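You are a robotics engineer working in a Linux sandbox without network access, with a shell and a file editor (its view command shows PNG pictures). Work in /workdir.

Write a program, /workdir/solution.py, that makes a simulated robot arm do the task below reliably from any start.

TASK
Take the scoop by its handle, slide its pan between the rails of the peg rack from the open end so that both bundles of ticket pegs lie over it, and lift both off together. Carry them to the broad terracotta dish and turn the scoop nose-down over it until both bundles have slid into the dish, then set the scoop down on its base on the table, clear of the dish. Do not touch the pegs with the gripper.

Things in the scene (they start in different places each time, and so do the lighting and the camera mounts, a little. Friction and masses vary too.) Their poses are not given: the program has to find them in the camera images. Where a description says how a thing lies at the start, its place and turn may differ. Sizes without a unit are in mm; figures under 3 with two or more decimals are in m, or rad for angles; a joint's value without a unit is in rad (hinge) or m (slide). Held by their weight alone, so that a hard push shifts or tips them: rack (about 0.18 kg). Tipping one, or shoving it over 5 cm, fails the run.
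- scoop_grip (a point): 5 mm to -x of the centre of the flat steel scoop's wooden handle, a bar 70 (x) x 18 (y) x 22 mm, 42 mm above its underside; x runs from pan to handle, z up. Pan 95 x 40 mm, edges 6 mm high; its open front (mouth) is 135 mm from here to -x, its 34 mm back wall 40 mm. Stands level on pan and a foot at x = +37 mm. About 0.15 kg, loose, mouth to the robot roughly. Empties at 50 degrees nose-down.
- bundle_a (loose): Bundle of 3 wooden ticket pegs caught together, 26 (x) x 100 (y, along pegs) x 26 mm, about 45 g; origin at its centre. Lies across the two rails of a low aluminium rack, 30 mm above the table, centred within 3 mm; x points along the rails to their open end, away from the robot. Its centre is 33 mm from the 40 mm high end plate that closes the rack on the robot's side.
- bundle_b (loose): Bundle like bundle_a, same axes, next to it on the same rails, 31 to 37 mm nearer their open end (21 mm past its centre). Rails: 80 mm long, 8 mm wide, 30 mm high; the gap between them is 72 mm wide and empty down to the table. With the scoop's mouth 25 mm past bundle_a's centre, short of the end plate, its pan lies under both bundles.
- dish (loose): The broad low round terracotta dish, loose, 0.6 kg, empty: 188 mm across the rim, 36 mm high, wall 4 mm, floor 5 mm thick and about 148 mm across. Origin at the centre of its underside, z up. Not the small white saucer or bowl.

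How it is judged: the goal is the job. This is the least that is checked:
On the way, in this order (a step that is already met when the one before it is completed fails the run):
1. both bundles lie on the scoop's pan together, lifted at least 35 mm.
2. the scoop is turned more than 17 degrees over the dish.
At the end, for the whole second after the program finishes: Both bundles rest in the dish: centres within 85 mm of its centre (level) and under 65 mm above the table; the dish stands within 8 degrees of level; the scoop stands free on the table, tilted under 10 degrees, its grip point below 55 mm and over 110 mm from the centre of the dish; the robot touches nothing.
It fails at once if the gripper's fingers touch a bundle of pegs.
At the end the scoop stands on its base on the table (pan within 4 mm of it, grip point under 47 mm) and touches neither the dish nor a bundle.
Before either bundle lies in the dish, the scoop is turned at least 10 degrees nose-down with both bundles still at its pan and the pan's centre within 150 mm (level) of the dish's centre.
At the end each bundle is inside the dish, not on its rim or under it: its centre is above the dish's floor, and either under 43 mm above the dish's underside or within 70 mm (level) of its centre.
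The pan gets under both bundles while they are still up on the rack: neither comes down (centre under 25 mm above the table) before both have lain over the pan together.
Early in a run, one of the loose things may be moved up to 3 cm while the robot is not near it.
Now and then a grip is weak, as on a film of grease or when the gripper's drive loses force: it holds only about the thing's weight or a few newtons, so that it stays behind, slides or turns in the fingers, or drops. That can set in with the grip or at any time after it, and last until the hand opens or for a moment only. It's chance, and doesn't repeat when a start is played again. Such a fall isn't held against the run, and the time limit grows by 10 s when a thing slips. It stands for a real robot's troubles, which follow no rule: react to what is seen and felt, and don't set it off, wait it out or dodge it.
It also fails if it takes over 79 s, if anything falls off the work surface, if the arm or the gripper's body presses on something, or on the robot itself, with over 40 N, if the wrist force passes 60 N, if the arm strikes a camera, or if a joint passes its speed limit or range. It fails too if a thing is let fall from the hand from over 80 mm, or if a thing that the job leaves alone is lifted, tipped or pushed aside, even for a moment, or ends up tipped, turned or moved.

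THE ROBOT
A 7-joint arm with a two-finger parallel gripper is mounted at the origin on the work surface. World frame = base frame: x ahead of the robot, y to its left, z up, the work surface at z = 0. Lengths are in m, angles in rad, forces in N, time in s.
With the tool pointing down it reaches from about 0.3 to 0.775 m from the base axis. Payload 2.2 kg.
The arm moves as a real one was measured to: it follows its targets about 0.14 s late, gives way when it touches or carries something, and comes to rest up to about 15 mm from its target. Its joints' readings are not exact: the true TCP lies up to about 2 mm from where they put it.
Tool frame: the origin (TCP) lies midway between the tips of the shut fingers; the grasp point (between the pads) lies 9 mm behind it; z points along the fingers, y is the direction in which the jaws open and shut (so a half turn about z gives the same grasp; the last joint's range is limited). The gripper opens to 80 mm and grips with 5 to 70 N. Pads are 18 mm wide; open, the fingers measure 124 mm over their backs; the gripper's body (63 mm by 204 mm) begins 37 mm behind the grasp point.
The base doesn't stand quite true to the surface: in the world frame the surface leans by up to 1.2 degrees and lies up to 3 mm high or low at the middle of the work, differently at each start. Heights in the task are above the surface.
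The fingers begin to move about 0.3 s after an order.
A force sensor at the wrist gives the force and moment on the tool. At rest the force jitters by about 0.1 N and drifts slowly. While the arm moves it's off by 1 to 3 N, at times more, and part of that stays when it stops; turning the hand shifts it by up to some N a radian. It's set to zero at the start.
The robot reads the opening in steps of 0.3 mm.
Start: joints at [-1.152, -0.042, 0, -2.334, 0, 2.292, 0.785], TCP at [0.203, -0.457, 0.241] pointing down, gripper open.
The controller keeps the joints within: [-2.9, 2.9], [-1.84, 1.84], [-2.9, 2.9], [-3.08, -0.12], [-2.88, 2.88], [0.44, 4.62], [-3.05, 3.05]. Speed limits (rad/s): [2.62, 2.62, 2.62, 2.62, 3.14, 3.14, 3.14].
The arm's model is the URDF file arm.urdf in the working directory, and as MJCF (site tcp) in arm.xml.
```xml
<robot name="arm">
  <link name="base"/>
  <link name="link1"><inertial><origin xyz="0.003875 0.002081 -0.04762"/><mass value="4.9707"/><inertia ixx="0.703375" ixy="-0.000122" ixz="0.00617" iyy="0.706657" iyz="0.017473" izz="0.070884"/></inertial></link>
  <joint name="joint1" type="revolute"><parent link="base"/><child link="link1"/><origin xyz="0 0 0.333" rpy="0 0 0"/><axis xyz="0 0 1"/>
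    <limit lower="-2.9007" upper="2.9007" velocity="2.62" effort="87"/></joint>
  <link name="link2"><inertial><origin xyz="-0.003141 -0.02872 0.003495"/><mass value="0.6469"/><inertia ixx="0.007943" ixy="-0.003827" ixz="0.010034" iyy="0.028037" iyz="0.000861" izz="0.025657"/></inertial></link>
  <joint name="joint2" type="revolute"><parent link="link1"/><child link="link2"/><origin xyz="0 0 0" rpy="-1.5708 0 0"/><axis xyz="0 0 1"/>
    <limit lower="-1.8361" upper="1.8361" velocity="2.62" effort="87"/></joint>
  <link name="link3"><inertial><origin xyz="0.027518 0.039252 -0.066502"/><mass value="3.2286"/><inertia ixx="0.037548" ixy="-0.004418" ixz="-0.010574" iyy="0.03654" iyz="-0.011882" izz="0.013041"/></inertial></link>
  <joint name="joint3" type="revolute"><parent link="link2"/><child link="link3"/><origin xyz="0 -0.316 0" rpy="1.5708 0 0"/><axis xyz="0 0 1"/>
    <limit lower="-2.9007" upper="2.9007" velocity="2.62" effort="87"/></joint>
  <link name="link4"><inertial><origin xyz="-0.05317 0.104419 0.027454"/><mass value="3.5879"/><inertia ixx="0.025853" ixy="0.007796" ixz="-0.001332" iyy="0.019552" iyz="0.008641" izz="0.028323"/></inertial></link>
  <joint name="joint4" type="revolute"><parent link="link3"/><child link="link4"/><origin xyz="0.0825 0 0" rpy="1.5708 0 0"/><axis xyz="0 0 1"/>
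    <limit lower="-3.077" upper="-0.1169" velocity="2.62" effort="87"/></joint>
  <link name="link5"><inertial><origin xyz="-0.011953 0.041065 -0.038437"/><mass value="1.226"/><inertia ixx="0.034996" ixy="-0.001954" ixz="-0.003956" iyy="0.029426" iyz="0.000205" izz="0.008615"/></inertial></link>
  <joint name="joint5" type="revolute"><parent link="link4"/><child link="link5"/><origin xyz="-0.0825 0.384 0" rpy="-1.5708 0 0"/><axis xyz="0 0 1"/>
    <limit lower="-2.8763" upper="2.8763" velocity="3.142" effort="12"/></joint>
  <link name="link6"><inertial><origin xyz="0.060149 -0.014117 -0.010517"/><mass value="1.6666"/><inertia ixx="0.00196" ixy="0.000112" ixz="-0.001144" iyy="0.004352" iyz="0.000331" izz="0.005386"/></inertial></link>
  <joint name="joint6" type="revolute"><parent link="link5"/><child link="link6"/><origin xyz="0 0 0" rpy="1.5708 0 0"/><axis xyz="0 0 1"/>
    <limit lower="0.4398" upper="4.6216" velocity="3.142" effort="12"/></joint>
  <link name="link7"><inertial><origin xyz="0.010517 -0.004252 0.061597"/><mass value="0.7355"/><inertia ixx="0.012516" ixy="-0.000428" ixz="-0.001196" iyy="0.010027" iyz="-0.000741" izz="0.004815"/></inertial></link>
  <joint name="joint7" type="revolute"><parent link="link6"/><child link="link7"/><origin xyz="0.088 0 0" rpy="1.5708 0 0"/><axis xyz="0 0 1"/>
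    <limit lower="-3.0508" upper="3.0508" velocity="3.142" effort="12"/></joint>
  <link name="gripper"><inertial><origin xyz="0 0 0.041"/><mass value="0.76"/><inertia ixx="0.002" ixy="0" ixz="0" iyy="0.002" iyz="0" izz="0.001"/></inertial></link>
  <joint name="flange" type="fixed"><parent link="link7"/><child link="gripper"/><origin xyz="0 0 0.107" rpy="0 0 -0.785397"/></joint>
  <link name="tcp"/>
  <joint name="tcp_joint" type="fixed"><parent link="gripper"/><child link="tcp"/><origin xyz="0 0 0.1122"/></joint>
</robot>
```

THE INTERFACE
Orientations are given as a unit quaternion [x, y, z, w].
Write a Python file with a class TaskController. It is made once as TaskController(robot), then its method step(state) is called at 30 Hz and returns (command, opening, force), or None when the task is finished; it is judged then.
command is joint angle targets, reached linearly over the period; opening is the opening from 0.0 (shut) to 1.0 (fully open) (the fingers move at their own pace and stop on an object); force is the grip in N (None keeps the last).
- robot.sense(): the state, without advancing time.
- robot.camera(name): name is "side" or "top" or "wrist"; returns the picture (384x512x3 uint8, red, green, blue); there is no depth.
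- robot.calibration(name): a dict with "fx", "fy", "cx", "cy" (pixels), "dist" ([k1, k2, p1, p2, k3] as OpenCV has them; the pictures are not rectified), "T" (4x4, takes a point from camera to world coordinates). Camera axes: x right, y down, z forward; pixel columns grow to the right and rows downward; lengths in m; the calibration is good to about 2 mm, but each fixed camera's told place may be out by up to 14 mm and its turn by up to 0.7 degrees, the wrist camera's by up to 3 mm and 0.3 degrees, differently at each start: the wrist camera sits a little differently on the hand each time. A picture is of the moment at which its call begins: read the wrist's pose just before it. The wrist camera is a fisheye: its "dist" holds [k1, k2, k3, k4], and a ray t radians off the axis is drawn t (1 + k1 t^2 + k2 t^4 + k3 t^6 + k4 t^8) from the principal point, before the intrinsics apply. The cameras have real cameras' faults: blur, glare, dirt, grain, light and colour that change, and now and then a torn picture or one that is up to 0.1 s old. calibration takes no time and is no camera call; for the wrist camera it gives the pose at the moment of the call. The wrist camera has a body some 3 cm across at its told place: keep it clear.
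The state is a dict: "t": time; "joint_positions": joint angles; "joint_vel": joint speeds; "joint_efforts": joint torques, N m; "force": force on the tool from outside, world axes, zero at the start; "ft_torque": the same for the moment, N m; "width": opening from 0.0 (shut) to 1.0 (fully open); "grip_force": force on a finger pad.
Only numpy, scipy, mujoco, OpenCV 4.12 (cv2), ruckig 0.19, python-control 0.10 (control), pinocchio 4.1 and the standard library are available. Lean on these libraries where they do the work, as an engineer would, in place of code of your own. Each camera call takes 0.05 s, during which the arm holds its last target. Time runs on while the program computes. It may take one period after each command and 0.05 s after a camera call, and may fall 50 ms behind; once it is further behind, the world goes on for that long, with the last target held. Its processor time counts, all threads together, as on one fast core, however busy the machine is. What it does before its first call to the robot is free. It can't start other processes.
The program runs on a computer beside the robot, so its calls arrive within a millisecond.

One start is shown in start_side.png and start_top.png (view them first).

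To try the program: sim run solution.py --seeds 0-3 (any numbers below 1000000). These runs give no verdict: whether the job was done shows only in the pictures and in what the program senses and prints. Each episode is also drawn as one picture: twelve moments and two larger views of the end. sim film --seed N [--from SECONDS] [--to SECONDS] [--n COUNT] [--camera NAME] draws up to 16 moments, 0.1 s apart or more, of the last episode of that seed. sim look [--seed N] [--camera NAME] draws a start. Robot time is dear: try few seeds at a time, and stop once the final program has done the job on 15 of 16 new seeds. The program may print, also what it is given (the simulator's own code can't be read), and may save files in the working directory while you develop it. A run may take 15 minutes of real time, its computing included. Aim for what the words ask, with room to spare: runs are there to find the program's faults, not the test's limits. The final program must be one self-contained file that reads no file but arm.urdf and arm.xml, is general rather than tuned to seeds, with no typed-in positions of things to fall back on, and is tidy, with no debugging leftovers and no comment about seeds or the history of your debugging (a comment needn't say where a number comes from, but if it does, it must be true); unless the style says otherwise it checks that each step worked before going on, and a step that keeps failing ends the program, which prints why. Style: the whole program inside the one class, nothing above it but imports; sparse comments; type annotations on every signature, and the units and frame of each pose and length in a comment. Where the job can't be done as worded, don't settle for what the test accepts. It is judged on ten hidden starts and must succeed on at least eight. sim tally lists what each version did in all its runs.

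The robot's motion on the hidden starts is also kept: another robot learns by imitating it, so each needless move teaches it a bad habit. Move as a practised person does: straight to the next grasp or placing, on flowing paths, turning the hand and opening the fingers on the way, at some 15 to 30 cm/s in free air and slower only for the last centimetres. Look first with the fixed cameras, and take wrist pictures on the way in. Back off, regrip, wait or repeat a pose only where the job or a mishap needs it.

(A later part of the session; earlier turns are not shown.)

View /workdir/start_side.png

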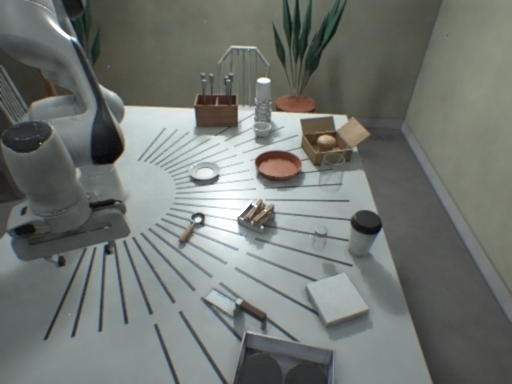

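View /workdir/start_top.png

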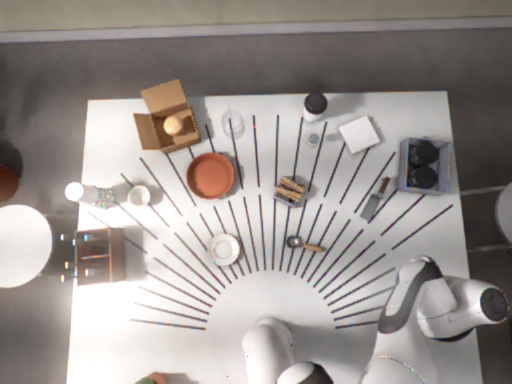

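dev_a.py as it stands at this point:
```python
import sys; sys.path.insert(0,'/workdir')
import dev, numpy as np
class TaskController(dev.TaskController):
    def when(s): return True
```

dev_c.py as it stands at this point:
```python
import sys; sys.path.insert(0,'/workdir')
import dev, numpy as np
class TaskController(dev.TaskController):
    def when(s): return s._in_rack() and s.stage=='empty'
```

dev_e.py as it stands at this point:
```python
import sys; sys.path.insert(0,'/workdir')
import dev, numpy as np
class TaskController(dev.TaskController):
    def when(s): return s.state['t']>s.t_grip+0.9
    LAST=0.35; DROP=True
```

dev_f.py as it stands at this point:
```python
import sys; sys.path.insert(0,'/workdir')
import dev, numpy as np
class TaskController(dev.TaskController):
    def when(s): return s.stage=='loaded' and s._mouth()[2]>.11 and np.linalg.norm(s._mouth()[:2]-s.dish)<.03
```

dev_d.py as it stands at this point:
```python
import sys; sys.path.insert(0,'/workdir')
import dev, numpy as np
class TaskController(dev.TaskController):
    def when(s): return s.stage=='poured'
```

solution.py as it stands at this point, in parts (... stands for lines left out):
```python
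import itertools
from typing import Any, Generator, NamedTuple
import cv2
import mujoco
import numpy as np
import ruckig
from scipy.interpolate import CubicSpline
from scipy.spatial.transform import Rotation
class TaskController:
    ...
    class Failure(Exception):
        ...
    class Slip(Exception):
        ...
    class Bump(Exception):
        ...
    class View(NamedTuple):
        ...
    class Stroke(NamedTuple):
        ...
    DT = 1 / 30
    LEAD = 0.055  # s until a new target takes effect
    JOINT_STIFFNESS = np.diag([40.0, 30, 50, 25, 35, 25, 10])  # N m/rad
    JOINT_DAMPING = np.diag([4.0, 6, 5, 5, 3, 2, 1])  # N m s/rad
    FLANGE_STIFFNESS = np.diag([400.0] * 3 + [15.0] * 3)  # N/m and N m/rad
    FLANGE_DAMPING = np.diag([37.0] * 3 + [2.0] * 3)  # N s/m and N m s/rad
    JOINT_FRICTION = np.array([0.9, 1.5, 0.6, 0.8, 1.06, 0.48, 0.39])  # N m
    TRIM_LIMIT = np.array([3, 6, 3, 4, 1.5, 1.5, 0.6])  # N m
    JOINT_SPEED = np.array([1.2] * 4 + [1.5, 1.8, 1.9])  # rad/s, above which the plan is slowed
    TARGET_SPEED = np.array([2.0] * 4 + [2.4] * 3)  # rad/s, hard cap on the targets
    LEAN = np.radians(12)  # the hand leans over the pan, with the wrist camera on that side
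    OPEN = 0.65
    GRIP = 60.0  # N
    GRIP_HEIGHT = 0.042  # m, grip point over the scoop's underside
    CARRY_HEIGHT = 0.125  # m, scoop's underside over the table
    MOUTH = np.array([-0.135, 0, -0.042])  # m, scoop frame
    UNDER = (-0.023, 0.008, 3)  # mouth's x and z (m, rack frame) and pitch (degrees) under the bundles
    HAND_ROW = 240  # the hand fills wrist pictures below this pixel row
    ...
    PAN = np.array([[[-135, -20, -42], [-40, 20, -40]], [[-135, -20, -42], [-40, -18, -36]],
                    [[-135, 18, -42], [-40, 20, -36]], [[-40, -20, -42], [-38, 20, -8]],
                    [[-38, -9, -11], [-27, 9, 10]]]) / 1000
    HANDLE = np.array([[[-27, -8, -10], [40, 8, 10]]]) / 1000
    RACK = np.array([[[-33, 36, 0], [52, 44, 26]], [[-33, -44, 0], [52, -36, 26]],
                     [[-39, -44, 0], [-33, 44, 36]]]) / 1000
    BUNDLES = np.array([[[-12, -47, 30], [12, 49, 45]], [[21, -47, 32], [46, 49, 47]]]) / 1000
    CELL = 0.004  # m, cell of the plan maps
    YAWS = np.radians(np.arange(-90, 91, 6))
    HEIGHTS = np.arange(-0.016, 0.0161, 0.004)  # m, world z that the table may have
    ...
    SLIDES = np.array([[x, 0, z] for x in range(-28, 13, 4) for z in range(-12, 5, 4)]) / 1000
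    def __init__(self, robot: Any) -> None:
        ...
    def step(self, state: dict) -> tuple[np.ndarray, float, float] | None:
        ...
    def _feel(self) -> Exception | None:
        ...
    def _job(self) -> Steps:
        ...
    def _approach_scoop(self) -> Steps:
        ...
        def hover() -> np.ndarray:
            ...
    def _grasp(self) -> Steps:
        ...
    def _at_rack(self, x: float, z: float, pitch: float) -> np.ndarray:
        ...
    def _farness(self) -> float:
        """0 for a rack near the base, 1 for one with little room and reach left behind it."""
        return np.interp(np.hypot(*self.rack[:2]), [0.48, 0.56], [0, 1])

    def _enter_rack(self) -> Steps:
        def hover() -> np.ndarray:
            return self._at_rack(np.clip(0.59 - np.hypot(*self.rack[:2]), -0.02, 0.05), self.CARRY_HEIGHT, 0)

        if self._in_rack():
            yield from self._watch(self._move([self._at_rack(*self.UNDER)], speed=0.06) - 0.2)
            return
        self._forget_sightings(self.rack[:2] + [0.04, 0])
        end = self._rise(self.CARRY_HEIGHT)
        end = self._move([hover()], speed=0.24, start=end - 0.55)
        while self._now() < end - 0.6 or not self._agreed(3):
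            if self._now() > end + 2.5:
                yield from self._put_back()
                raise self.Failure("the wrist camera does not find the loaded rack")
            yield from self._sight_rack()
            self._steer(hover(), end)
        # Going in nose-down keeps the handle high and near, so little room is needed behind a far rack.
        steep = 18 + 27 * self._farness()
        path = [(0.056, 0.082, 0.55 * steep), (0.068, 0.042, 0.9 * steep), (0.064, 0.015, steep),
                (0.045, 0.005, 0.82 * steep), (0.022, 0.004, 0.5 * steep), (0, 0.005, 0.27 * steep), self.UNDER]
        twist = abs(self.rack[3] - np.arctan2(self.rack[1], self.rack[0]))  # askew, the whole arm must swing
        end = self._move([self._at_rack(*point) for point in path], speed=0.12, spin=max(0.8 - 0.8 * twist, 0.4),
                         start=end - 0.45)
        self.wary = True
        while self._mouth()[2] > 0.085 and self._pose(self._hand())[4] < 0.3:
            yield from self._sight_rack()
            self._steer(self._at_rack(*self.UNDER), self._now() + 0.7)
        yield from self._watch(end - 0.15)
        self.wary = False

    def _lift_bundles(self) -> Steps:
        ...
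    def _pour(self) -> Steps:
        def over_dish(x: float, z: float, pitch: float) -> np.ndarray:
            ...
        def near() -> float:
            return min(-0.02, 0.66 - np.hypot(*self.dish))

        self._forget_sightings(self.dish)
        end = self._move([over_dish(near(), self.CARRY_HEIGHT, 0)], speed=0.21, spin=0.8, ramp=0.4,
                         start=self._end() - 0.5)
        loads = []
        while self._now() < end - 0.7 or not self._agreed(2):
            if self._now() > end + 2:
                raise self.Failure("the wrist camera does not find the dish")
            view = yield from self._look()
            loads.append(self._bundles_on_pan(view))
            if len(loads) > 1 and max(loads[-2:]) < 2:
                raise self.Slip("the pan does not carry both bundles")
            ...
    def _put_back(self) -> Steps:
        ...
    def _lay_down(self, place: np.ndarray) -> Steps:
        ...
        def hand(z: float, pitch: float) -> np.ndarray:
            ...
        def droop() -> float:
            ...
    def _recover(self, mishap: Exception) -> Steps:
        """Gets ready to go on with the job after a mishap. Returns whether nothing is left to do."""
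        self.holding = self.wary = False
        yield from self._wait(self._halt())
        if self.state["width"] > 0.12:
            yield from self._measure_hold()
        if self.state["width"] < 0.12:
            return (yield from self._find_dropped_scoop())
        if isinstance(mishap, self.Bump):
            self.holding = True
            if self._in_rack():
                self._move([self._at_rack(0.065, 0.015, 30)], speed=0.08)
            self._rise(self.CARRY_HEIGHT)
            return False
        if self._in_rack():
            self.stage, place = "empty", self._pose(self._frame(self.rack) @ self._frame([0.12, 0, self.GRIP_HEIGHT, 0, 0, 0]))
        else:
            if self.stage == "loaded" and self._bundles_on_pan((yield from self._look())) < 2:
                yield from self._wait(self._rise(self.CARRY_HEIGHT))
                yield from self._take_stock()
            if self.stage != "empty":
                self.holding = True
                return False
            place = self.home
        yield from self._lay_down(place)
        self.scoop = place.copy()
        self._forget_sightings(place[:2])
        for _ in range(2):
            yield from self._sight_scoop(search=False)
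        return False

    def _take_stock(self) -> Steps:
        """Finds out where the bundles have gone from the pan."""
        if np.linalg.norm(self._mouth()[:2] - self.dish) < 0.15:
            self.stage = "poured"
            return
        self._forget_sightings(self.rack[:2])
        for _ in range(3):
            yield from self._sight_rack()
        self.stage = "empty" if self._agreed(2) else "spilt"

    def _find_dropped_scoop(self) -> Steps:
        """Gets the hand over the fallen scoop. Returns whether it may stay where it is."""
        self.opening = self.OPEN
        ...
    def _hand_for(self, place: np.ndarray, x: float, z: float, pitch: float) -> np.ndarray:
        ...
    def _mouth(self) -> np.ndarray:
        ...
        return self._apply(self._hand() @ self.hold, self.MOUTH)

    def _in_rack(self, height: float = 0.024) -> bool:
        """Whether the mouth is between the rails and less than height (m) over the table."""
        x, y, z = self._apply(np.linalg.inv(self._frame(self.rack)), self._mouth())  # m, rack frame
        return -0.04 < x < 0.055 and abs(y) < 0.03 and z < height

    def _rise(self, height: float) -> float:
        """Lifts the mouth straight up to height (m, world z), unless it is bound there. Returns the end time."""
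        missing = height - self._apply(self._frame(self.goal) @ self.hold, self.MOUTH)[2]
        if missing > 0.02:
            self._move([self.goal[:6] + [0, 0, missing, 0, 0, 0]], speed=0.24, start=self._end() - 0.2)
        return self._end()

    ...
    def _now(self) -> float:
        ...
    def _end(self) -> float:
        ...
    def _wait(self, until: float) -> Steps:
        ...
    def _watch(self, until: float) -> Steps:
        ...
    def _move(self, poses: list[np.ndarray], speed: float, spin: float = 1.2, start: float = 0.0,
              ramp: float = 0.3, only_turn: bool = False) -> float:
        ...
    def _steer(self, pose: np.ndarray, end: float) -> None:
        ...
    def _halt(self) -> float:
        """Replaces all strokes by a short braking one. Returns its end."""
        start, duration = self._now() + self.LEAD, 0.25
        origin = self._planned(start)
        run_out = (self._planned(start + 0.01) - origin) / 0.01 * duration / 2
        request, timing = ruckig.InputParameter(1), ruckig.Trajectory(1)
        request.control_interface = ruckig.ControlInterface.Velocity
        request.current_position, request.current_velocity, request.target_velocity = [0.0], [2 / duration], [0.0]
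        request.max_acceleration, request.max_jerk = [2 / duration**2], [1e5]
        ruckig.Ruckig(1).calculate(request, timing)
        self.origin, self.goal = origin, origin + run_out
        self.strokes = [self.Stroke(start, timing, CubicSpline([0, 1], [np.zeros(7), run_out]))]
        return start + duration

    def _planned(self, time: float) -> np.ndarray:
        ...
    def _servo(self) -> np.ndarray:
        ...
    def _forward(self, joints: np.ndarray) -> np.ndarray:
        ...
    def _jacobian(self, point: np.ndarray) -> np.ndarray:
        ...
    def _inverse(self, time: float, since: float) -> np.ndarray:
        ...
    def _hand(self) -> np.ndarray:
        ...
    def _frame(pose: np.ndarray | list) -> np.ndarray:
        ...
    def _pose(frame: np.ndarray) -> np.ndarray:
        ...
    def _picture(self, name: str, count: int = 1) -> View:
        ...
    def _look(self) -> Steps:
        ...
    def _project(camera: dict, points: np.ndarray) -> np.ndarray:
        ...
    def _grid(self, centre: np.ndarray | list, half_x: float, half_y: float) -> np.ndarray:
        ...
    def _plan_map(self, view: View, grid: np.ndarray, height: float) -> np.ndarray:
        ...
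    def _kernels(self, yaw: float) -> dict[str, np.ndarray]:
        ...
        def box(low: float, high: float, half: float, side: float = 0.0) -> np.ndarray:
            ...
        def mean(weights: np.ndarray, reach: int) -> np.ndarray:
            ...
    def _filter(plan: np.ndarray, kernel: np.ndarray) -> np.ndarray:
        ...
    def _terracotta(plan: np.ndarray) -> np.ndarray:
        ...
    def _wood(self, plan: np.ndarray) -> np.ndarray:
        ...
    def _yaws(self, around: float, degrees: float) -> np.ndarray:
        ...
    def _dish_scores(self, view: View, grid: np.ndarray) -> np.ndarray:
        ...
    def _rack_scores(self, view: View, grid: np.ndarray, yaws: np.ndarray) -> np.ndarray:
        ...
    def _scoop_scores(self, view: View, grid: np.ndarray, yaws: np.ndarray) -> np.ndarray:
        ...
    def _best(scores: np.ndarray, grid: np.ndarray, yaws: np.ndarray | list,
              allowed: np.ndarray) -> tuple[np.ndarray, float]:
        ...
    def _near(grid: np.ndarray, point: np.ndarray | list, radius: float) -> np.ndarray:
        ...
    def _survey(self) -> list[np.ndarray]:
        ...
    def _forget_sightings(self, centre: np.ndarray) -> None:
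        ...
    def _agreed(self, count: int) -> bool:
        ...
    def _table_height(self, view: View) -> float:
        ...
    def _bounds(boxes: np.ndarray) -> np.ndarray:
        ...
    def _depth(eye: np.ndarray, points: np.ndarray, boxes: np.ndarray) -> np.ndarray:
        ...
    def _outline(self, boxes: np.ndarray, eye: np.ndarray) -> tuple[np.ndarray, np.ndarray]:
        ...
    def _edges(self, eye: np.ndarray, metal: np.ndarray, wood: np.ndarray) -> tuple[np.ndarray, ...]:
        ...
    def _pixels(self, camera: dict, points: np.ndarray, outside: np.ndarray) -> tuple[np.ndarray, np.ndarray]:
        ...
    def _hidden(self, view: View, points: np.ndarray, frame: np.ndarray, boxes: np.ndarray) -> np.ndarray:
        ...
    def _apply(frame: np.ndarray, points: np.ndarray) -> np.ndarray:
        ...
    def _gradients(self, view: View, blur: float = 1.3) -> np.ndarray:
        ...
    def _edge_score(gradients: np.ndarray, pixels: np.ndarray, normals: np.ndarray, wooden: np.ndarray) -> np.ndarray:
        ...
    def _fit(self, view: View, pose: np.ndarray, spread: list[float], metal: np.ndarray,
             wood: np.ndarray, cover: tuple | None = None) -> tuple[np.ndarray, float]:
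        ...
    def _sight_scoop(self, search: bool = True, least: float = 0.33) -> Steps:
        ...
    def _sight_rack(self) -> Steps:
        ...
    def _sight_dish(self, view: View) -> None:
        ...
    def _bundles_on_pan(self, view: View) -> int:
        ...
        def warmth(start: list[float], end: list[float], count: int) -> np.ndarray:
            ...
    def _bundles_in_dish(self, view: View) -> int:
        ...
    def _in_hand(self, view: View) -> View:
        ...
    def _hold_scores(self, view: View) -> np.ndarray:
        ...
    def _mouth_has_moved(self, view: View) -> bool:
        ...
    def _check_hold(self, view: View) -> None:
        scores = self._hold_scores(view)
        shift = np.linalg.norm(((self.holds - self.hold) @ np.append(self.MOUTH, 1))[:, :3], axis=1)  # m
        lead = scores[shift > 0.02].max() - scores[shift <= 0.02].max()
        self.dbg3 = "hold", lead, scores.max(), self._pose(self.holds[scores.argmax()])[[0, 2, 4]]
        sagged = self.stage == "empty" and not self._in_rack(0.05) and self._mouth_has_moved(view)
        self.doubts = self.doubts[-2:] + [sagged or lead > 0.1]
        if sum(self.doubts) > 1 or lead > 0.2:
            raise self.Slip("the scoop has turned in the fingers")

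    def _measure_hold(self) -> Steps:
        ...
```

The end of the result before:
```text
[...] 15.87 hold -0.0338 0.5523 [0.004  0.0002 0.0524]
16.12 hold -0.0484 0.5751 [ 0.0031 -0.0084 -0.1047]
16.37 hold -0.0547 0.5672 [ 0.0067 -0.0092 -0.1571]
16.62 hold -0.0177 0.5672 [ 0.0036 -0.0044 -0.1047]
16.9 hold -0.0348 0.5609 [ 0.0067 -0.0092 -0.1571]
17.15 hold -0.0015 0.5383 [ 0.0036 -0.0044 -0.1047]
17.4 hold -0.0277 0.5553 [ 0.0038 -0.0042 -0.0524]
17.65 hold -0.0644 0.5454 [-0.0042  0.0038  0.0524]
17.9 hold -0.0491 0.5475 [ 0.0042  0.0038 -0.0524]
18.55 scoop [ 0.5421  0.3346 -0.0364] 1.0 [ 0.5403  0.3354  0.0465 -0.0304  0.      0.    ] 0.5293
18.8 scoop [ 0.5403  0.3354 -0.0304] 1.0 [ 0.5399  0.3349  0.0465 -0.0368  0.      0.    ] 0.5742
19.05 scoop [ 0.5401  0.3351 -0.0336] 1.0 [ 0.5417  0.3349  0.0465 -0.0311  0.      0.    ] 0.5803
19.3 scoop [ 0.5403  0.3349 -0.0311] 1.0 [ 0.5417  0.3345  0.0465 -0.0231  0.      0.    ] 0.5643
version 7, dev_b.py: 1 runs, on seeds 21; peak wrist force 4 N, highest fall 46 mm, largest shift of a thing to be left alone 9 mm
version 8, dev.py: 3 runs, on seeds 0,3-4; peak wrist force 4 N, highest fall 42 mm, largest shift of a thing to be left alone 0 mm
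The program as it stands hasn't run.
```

```bash
cd /workdir && tail -n 3 dev_[a-g].py; sim run dev_a.py --seeds 20-20; sim run dev_c.py --seeds 5-5; sim run dev_e.py --seeds 6-6; sim tally | tail -4
```

```text
==> dev_a.py <==
import dev, numpy as np
class TaskController(dev.TaskController):
    def when(s): return True

==> dev_b.py <==
import dev, numpy as np
class TaskController(dev.TaskController):
    def when(s): return s.state['t']>s.t_grip+1.0

==> dev_c.py <==
import dev, numpy as np
class TaskController(dev.TaskController):
    def when(s): return s._in_rack() and s.stage=='empty'

==> dev_d.py <==
import dev, numpy as np
class TaskController(dev.TaskController):
    def when(s): return s.stage=='poured'

==> dev_e.py <==
class TaskController(dev.TaskController):
    def when(s): return s.state['t']>s.t_grip+0.9
    LAST=0.35; DROP=True

==> dev_f.py <==
import dev, numpy as np
class TaskController(dev.TaskController):
    def when(s): return s.stage=='loaded' and s._mouth()[2]>.11 and np.linalg.norm(s._mouth()[:2]-s.dish)<.03

==> dev_g.py <==
class TaskController(dev.TaskController):
    def when(s): return s.state['t']>s.t_grip+1.0
    LAST=0.15
seed 20: ran (34.34 s, 0.51 s of it while the program computed)
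  peaks (forces smoothed over 0.04 s; joint_speed as a share of its limit): {'wrist_N': 4.53, 'joint_speed': 0.55}
  printed:
    weak from 5.2917
    At 6.1 s the scoop has turned in the fingers
    At 11.9 s the grip has lost its force
    saved 1799226299207456652 poured soft [0.5147 0.3118 0.039  0.3057 0.     0.    ] [ 0.5575 -0.1027  0.005  -0.2658  0.      0.    ] [ 0.45  -0.376] [-0.0008  0.      0.0024  0.     -0.0033  0.    ]
seed 20 drawn, picture: /workdir/pics/film_37_20.png
1 run
seed 5: ran (19.8 s, 0.25 s of it while the program computed)
  peaks (forces smoothed over 0.04 s; joint_speed as a share of its limit): {'wrist_N': 3.09, 'joint_speed': 0.63}
  printed:
    weak from 8.4333
    At 10.5 s the scoop has turned in the fingers
    Stopped at 18.5 s: the bundles are not both in the dish, and the scoop cannot lift them off the table
    saved 1799226336218932626 spilt soft [0.5834 0.2009 0.0405 0.0424 0.     0.    ] [ 0.5418 -0.0899 -0.0004 -0.2807  0.      0.    ] [ 0.566 -0.276] [ 0.0074  0.     -0.0102  0.      0.6943  0.    ]
seed 5 drawn, picture: /workdir/pics/film_38_5.png
1 run
seed 6: ran (25.49 s, 0.36 s of it while the program computed)
  peaks (forces smoothed over 0.04 s; joint_speed as a share of its limit): {'wrist_N': 3.04, 'joint_speed': 0.57}
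  printed:
    weak from 6.0417
    At 7.0 s the scoop has left the fingers
    saved 1799226388100485122 poured soft [0.5253 0.3691 0.0475 0.3414 0.     0.    ] [ 0.46    0.0068  0.0042 -0.0638  0.      0.    ] [ 0.55  -0.272] [-0.0007 -0.      0.0001  0.      0.0004  0.    ]
seed 6 drawn, picture: /workdir/pics/film_39_6.png
1 run
version 8, dev.py: 3 runs, on seeds 0,3-4; peak wrist force 4 N, highest fall 42 mm, largest shift of a thing to be left alone 0 mm
version 9, dev_c.py: 1 runs, on seeds 5; peak wrist force 3 N, highest fall 1 mm, largest shift of a thing to be left alone 0 mm
version 10, dev_e.py: 1 runs, on seeds 6; peak wrist force 3 N, highest fall 94 mm, largest shift of a thing to be left alone 0 mm
The program as it stands hasn't run.
```

```bash
cd /workdir && python show.py 2626 8 14 1 | awk '$1>8 && $1<15'; sim tally | sed -n 6,7p; sim film --seed 5 --from 8 --to 14 --n 16 --camera side
```

View /tmp/a.png

View /tmp/b.png

```text
8.13 lip 0.1773 0.0176 0
8.13 hold -0.0908 0.6798 [ 0.0038 -0.0042 -0.0524]
8.38 hold -0.0708 0.6649 [ 0.0076 -0.0084 -0.0524]
8.63 hold -0.0113 0.6487 [ 0.0076 -0.0084 -0.0524]
8.88 hold -0.02 0.6343 [ 0.008 -0.008 -0.   ]
9.13 hold 0.0425 0.586 [0.0028 0.0049 0.2618]
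9.38 hold 0.0229 0.48 [-0.0022  0.0034  0.576 ]
9.7 hold 0.0557 0.5407 [-0.002   0.0035  0.5236]
9.95 hold 0.0938 0.5684 [-0.002   0.0035  0.5236]
10.2 dish [ 0.566 -0.276  0.   ] 0.9047
10.2 pan 0.036
10.2 hold 0.1796 0.6032 [-0.0056  0.0003  0.733 ]
10.45 hold 0.2058 0.7049 [ 0.0051 -0.0116  0.733 ]
11.37 pan 0.0
12.28 indish 0.0
12.28 hold -0.0334 0.6759 [ 0.0024 -0.0086  0.733 ]
12.53 indish 0.0
12.53 hold -0.0585 0.5921 [-0.0003 -0.0056  0.733 ]
12.78 indish 0.0
12.78 hold -0.0365 0.6863 [ 0.0071 -0.0097  0.6283]
13.03 hold -0.024 0.6782 [ 0.0024 -0.0086  0.733 ]
13.28 hold -0.0144 0.6919 [ 0.0024 -0.0086  0.733 ]
version 6, dev_a.py: 2 runs, on seeds 20; peak wrist force 7 N, highest fall 44 mm, largest shift of a thing to be left alone 10 mm
version 7, dev_b.py: 1 runs, on seeds 21; peak wrist force 4 N, highest fall 46 mm, largest shift of a thing to be left alone 9 mm
picture: /workdir/pics/part_1_5.png
```

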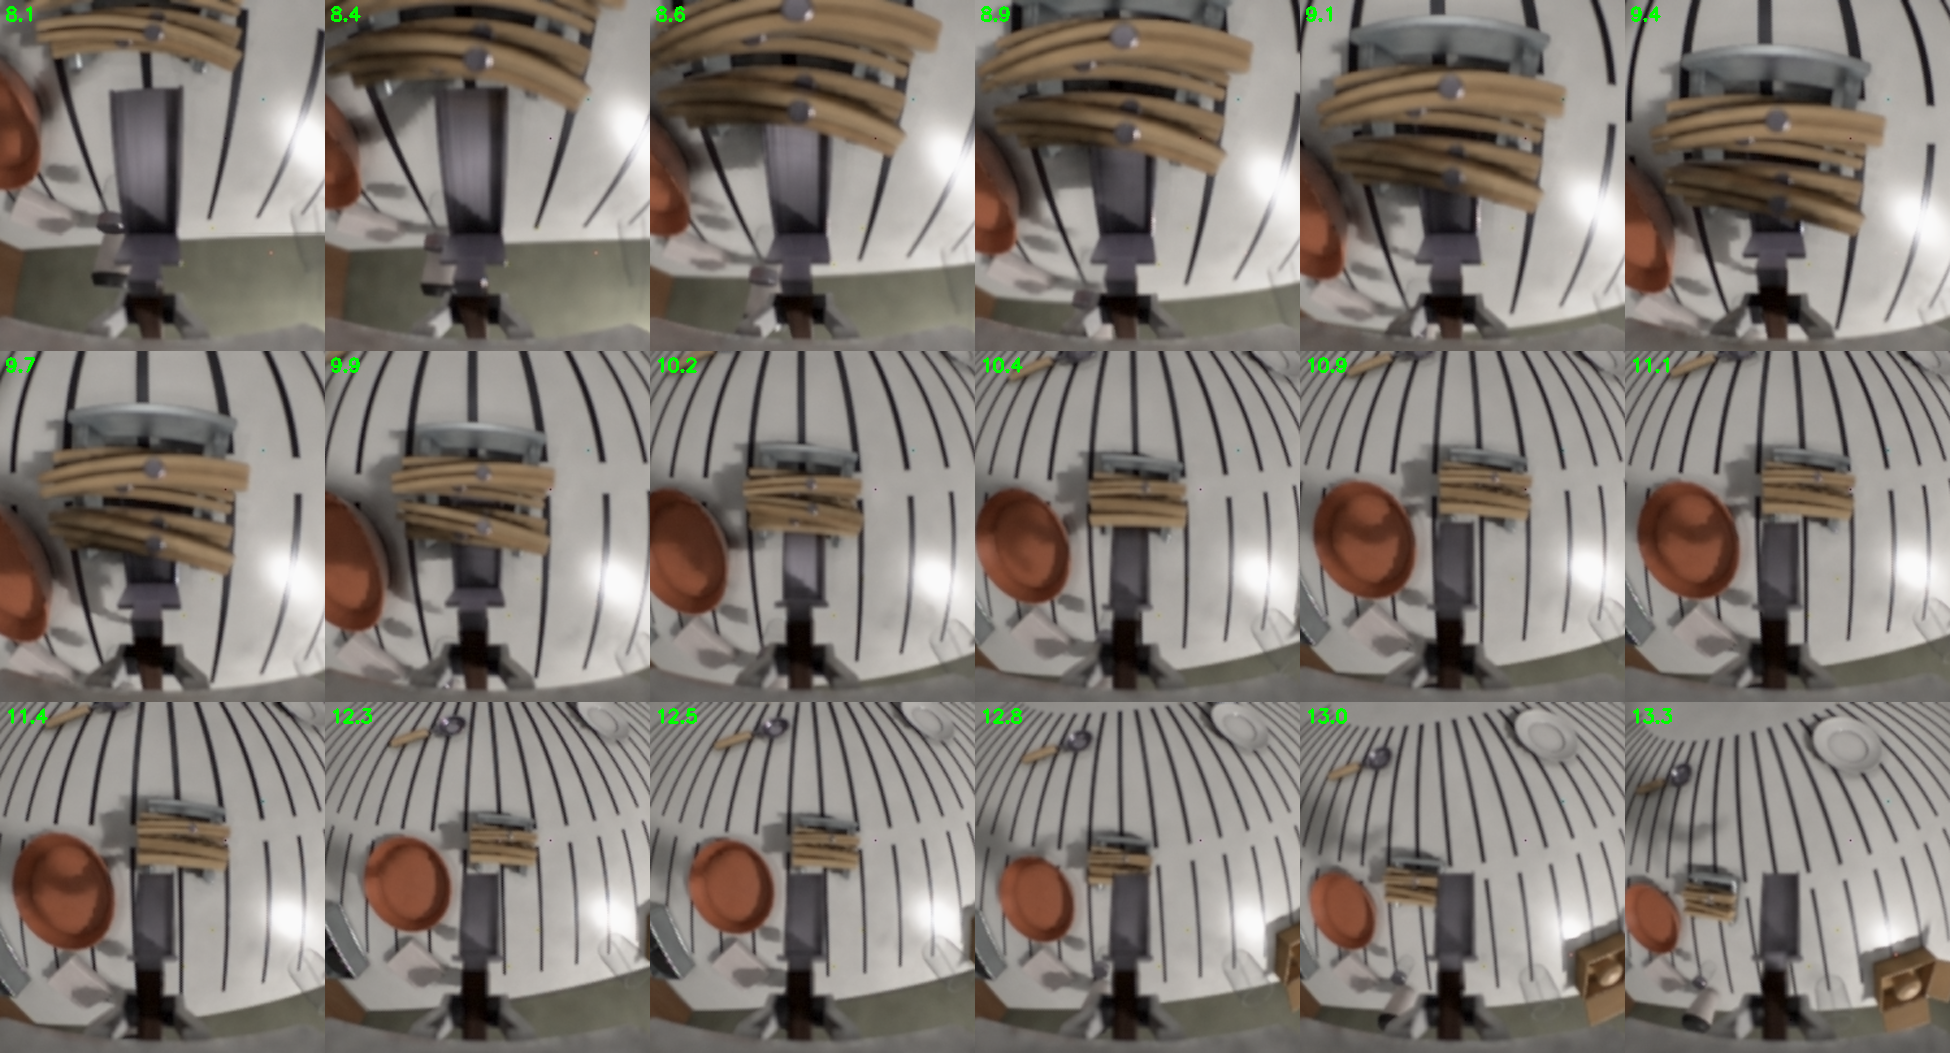

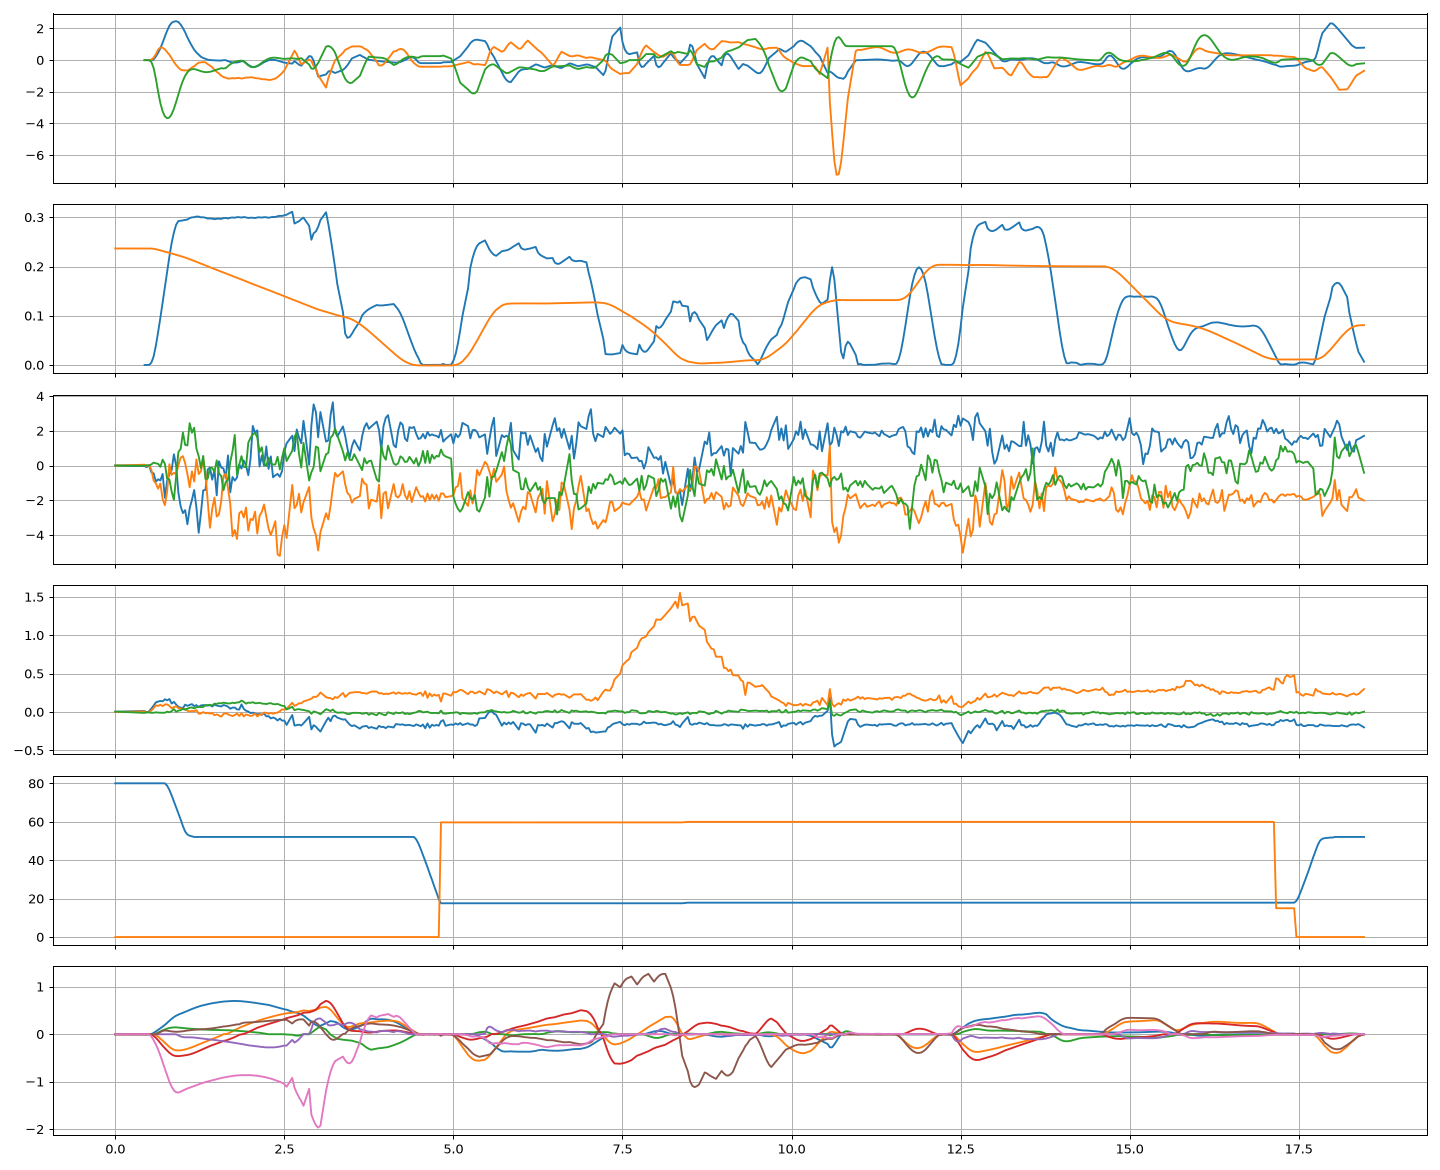

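```bash
cd /workdir && cat > leads.py <<'E'
import pickle,glob,numpy as np
for f in sorted(glob.glob('data/r_*.pkl')):
    try: d=pickle.load(open(f,'rb'))
    except Exception as e: continue
    L=[(round(x[0],1),round(float(x[2][1]),3)) for x in d.get('dbgs',[]) if x[2][0]=='hold']
    if L: print(f[-8:],sorted(L,key=lambda a:-a[1])[:6])
E
python leads.py; python show.py 6652 4.5 17 1 | awk '$1>4 && $1<17'
```

View /tmp/a.png

View /tmp/b.png

```text
9244.pkl [(13.9, 0.003), (13.6, -0.0), (16.9, -0.014), (17.4, -0.016), (14.2, -0.018), (13.4, -0.029)]
8602.pkl [(10.1, 0.185), (8.1, 0.082), (8.8, 0.063), (8.3, 0.035), (9.8, 0.03), (9.6, 0.028)]
8556.pkl [(9.6, 0.008), (13.6, 0.008), (13.1, -0.001), (9.1, -0.002), (17.1, -0.002), (5.8, -0.005)]
0720.pkl [(12.1, 0.049), (11.8, 0.046), (10.3, 0.038), (9.8, 0.037), (10.1, 0.036), (11.1, 0.033)]
5108.pkl [(8.1, 0.029), (8.6, 0.029), (8.9, 0.029), (8.4, 0.028), (7.9, 0.021), (11.4, 0.017)]
6652.pkl [(6.1, 0.049), (5.8, 0.037), (23.9, 0.022), (21.9, 0.02), (22.1, 0.011), (23.1, 0.009)]
2626.pkl [(10.4, 0.206), (10.2, 0.18), (9.9, 0.094), (9.7, 0.056), (9.1, 0.043), (9.4, 0.023)]
5122.pkl [(6.6, 0.133), (15.5, 0.014), (15.2, 0.011), (19.0, 0.009), (13.4, 0.005), (12.8, 0.004)]
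4.16 scoop [0.525  0.3192 0.2915] 1.0 [0.5156 0.3116 0.0378 0.2998 0.     0.    ] 0.5215
4.41 scoop [0.5194 0.3129 0.2998] 1.0 [0.515  0.3101 0.039  0.2692 0.     0.    ] 0.5925
5.33 lip 0.0755 0.0028 0
5.33 hold -0.066 0.5772 [-0.0002 -0.004  -0.0524]
5.56 lip 0.0643 0.0485 3
5.56 hold -0.0469 0.561 [ 0.006  -0.0131 -0.1571]
5.81 lip 0.0016 0.1256 21
5.81 hold 0.0373 0.6236 [ 0.0006 -0.004   0.1571]
6.06 lip 0.0004 0.1066 25
6.06 hold 0.049 0.6268 [ 0.0052 -0.0115  0.1047]
9.01 scoop [0.5156 0.3116 0.2906] 1.0 [0.5151 0.3094 0.039  0.2895 0.     0.    ] 0.5709
9.26 scoop [0.5151 0.3094 0.2895] 1.0 [0.5141 0.3092 0.039  0.2915 0.     0.    ] 0.5795
10.24 lip 0.0823 0.0022 0
10.24 hold -0.0879 0.5953 [ 0.0031 -0.0084 -0.1047]
10.49 lip 0.0625 0.003 -1
10.49 hold -0.089 0.5927 [ 0.006  -0.0131 -0.1571]
10.74 lip 0.0875 0.0022 0
10.74 hold -0.1097 0.662 [ 0.006  -0.0131 -0.1571]
10.99 lip 0.0976 0.0028 0
10.99 hold -0.05 0.6297 [ 0.  0. -0.]
11.24 lip 0.0903 0.0036 0
11.24 hold -0.0394 0.6138 [ 0.  0. -0.]
11.49 lip 0.0724 0.0038 0
11.49 hold -0.0206 0.6001 [ 0.0031 -0.0084 -0.1047]
11.74 lip 0.0635 0.0047 -1
11.74 hold -0.0306 0.6167 [ 0.  0. -0.]
16.44 scoop [0.5156 0.3116 0.2906] 1.0 [0.5137 0.3131 0.039  0.3243 0.     0.    ] 0.5773
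16.69 scoop [0.5137 0.3131 0.3243] 1.0 [0.5137 0.3137 0.039  0.3286 0.     0.    ] 0.5694
```

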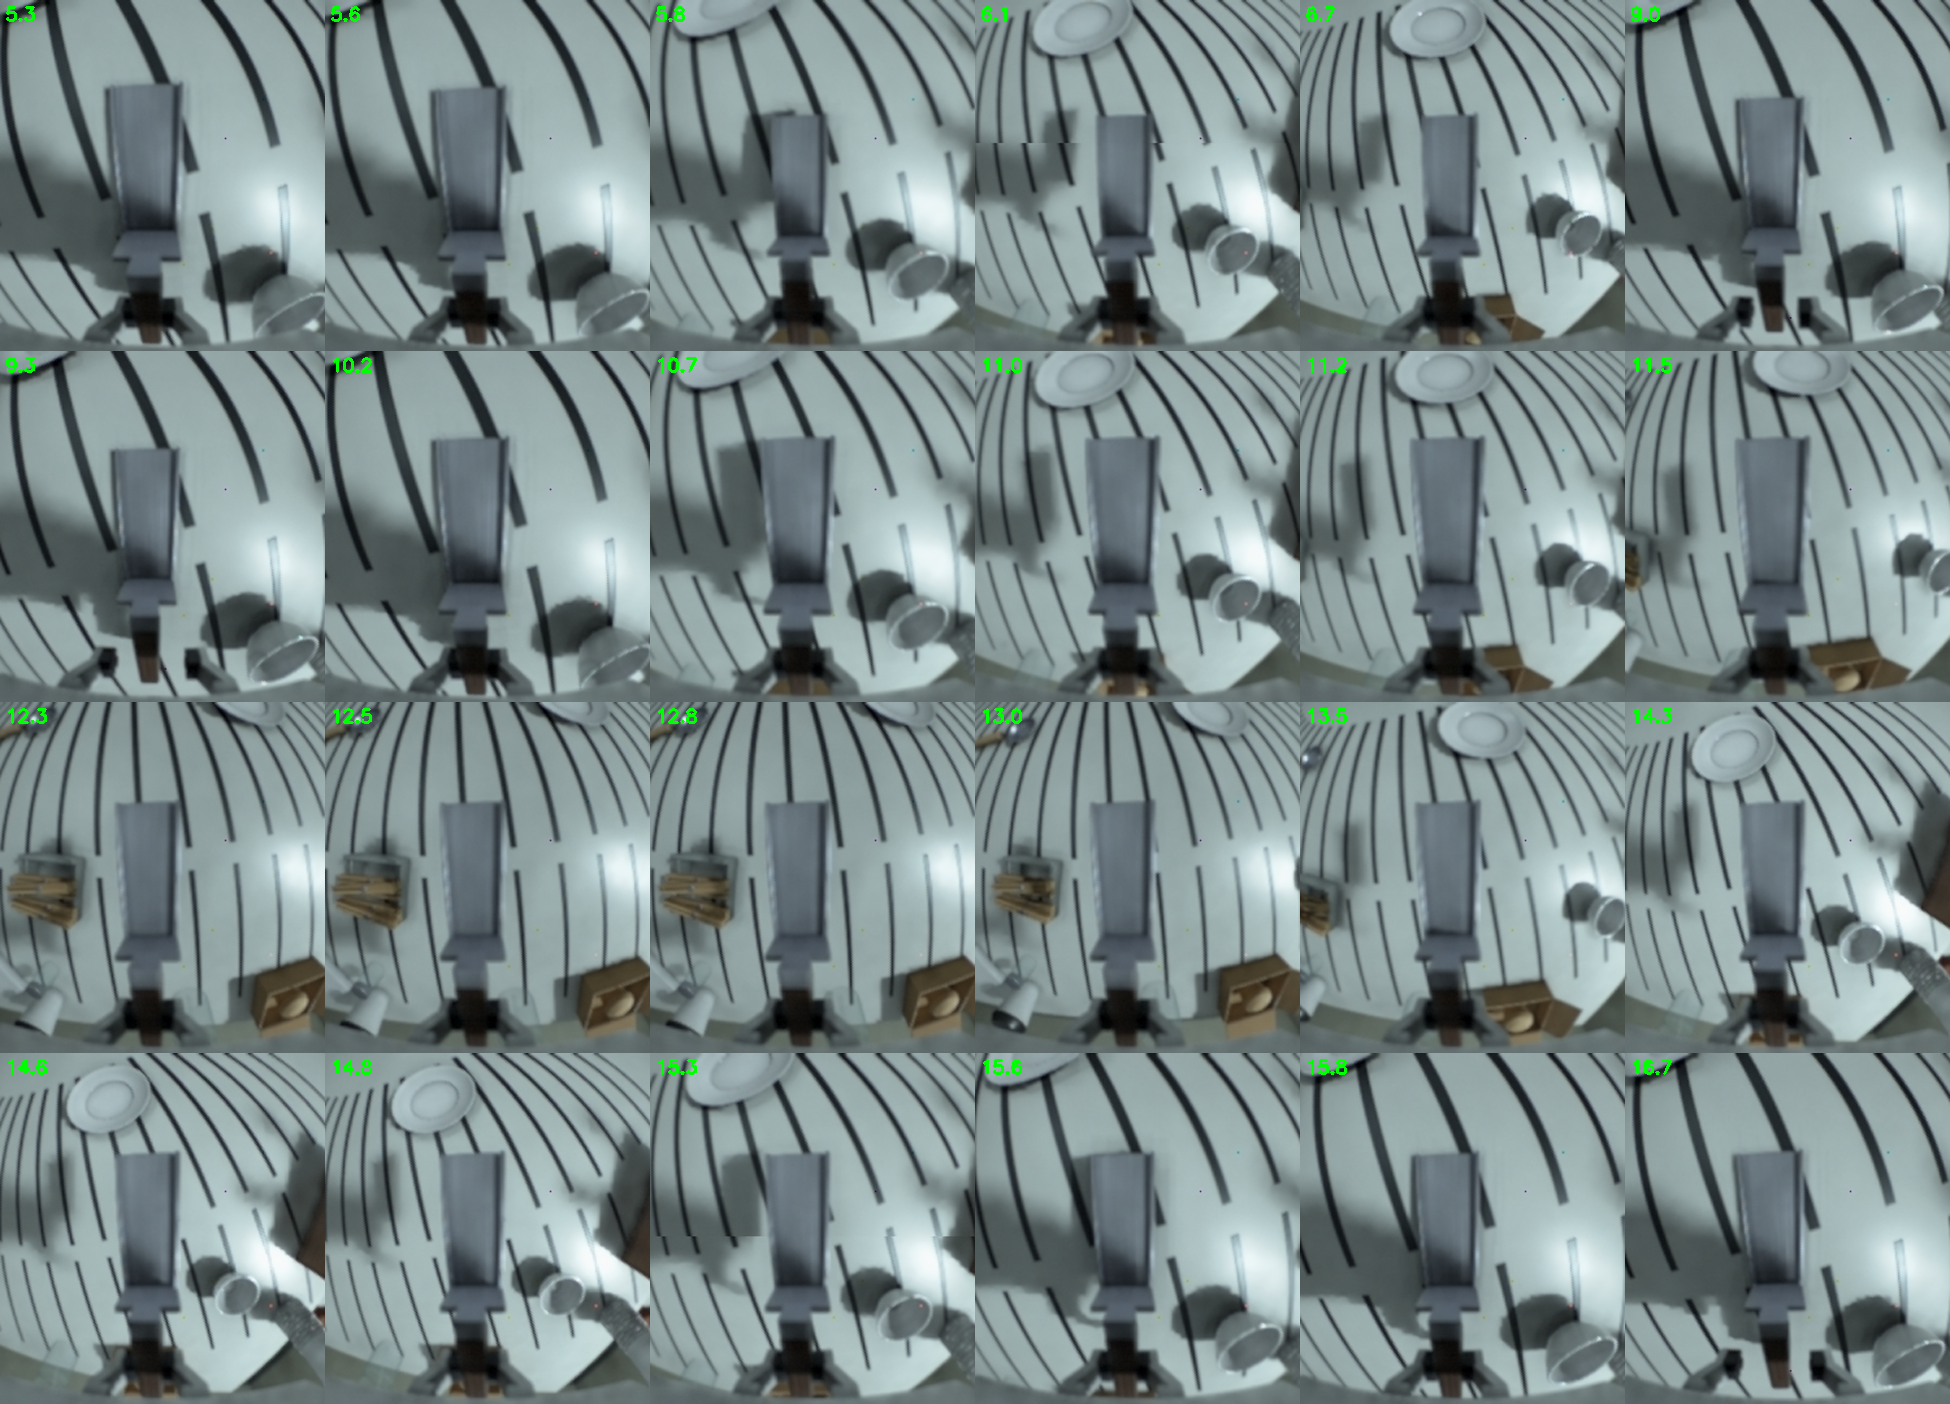

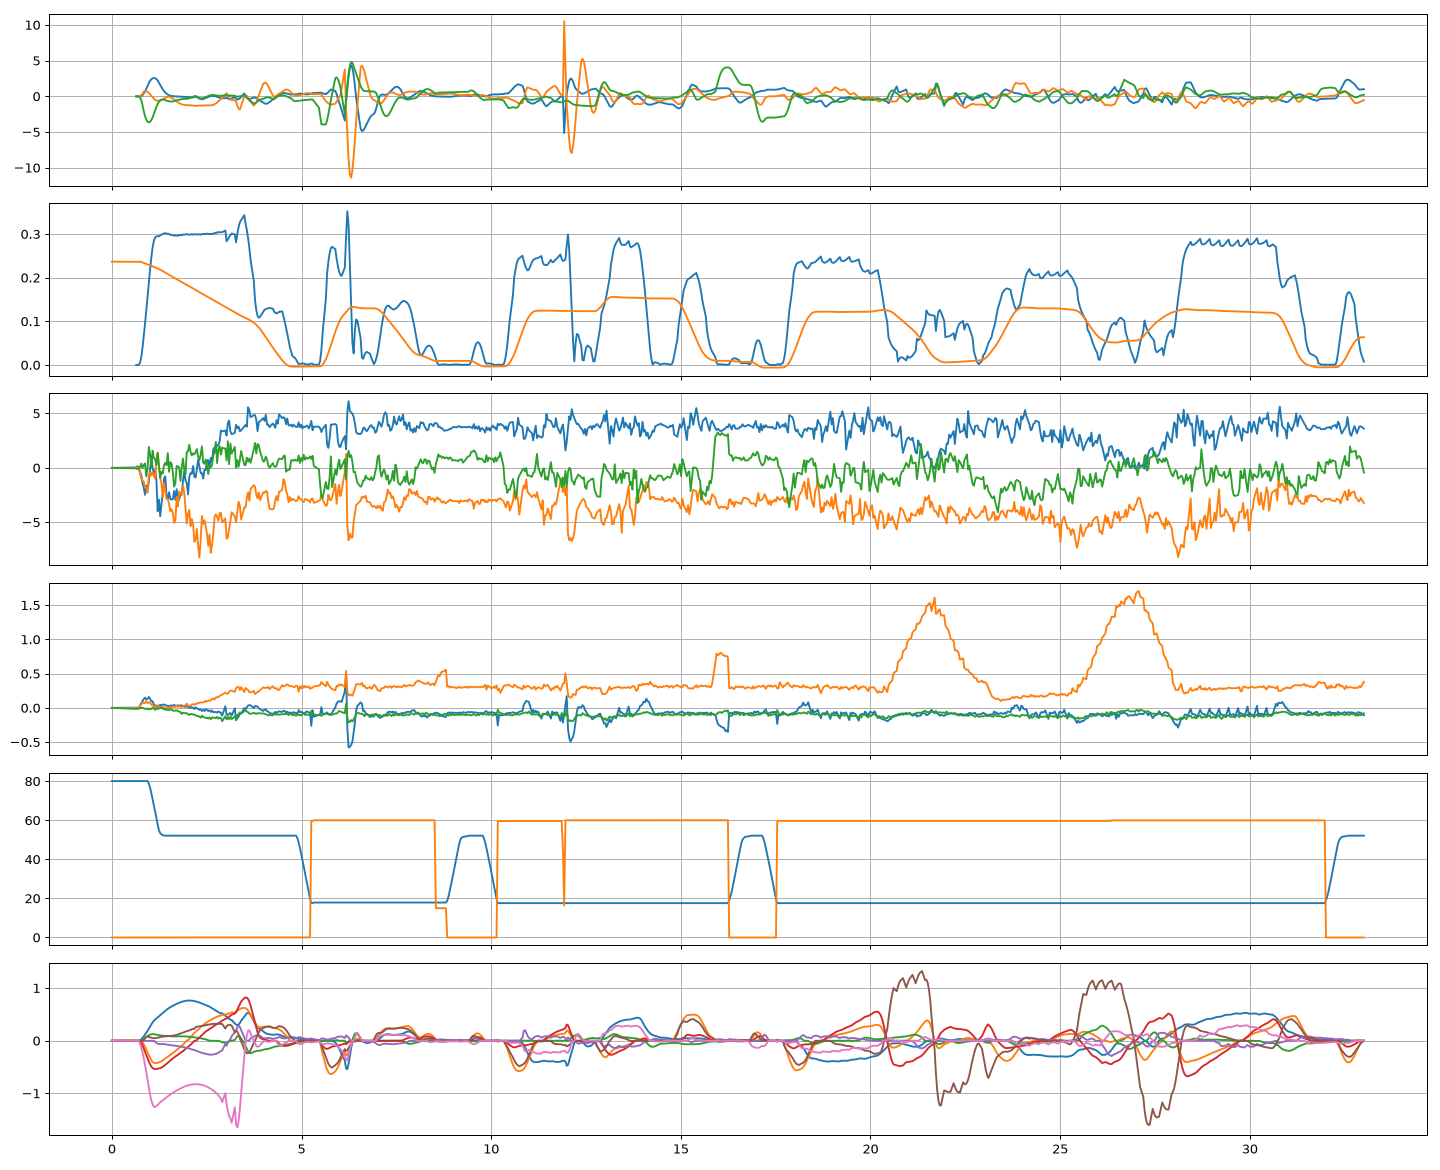

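```bash
cd /workdir && python - <<'E'
s=open('solution.py').read()
def rep(a,b):
    global s
    assert s.count(a)==1,a
    s=s.replace(a,b)
rep("start, duration = self._now() + self.LEAD, 0.25","start, duration = self._now(), 0.3")
rep("""            if len(loads) > 1 and max(loads[-2:]) < 2:
""","""            if len(loads) > 1 and max(loads[-2:]) < 2 and not self._over_dish():
""")
rep("""            if self.stage == "loaded" and self._bundles_on_pan((yield from self._look())) < 2:
                yield from self._wait(self._rise(self.CARRY_HEIGHT))
                yield from self._take_stock()
""","""            if self.stage == "loaded" and not self._over_dish() and self._bundles_on_pan((yield from self._look())) < 2:
                yield from self._wait(self._rise(self.CARRY_HEIGHT))
                yield from self._take_stock()
            elif self.stage == "loaded" and not self._bundles_on_pan((yield from self._look())):
                self.stage = "poured"
""")
rep("""        if np.linalg.norm(self._mouth()[:2] - self.dish) < 0.15:
            self.stage = "poured"
            return
        self._forget_sightings(self.rack[:2])
        for _ in range(3):
            yield from self._sight_rack()
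        self.stage = "empty" if self._agreed(2) else "spilt"
""","""        self._forget_sightings(self.rack[:2])
        for _ in range(3):
            yield from self._sight_rack()
        if self._agreed(2):
            self.stage = "empty"
        else:
            self.stage = "poured" if self._bundles_in_dish((yield from self._look())) == 2 else "spilt"
""")
rep("""    def _rise(self""","""    def _over_dish(self) -> bool:
        return np.linalg.norm(self._mouth()[:2] - self.dish) < 0.08

    def _rise(self""")
rep("""        if self._in_rack():
            self.stage, place = "empty", self._pose(self._frame(self.rack) @ self._frame([0.12, 0, self.GRIP_HEIGHT, 0, 0, 0]))
""","""        if self._in_rack():
            self.stage = "empty"
            place = self._pose(self._frame(self.rack) @ self._frame([0.12, 0, self.GRIP_HEIGHT, 0, 0, 0]))
""")
rep("sagged or lead > 0.1]","sagged or lead > 0.08]")
open('solution.py','w').write(s)
E
sim run dev_c.py --seeds 5-5; sim run dev_f.py --seeds 7-7;  sim run dev_d.py --seeds 8-8; sim tally | tail -4
```

```text
seed 5: ran (37.51 s, 0.29 s of it while the program computed)
  peaks (forces smoothed over 0.04 s; joint_speed as a share of its limit): {'wrist_N': 3.19, 'joint_speed': 0.63}
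  printed:
    At 5.2 s the grip has lost its force
    weak from 11.5583
    At 13.6 s the scoop has turned in the fingers
    saved 1799226533979825005 poured soft [0.5814 0.1997 0.0408 0.0384 0.     0.    ] [ 0.535  -0.0916 -0.0016 -0.2981  0.      0.    ] [ 0.566 -0.282] [-0.     -0.     -0.0001  0.     -0.0013  0.    ]
seed 5 drawn, picture: /workdir/pics/film_40_5.png
1 run
seed 7: ran (24.07 s, 0.32 s of it while the program computed)
  peaks (forces smoothed over 0.04 s; joint_speed as a share of its limit): {'wrist_N': 10.0, 'joint_speed': 0.65}
  printed:
    weak from 11.45
    At 11.8 s the scoop has turned in the fingers
    Stopped at 22.8 s: the bundles are not both in the dish, and the scoop cannot lift them off the table
    saved 1799226575000239932 spilt soft [ 0.4551 -0.3632  0.0398 -0.1031  0.      0.    ] [ 0.4849  0.0327  0.001  -0.1854  0.      0.    ] [0.488 0.276] [-0.0045  0.     -0.0007  0.      1.0795  0.    ]
seed 7 drawn, picture: /workdir/pics/film_41_7.png
1 run
seed 8: ran (28.16 s, 0.36 s of it while the program computed)
  peaks (forces smoothed over 0.04 s; joint_speed as a share of its limit): {'wrist_N': 32.79, 'joint_speed': 0.64}
  printed:
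    At 4.8 s the grip has lost its force
    At 8.7 s the fingers have no firm hold of the handle
    weak from 20.675
    saved 1799226633669118634 poured soft [ 0.4873 -0.35    0.0438 -0.3103  0.      0.    ] [0.4485 0.063  0.005  0.0732 0.     0.    ] [0.45  0.278] [0.0005 0.     0.0001 0.     0.0005 0.    ]
seed 8 drawn, picture: /workdir/pics/film_42_8.png
1 run
version 10, dev_e.py: 1 runs, on seeds 6; peak wrist force 3 N, highest fall 94 mm, largest shift of a thing to be left alone 0 mm
version 11, dev_f.py: 1 runs, on seeds 7; peak wrist force 10 N, highest fall 72 mm, largest shift of a thing to be left alone 0 mm
version 12, dev_d.py: 1 runs, on seeds 8; peak wrist force 33 N, highest fall 43 mm, largest shift of a thing to be left alone 0 mm
The program as it stands hasn't run.
```

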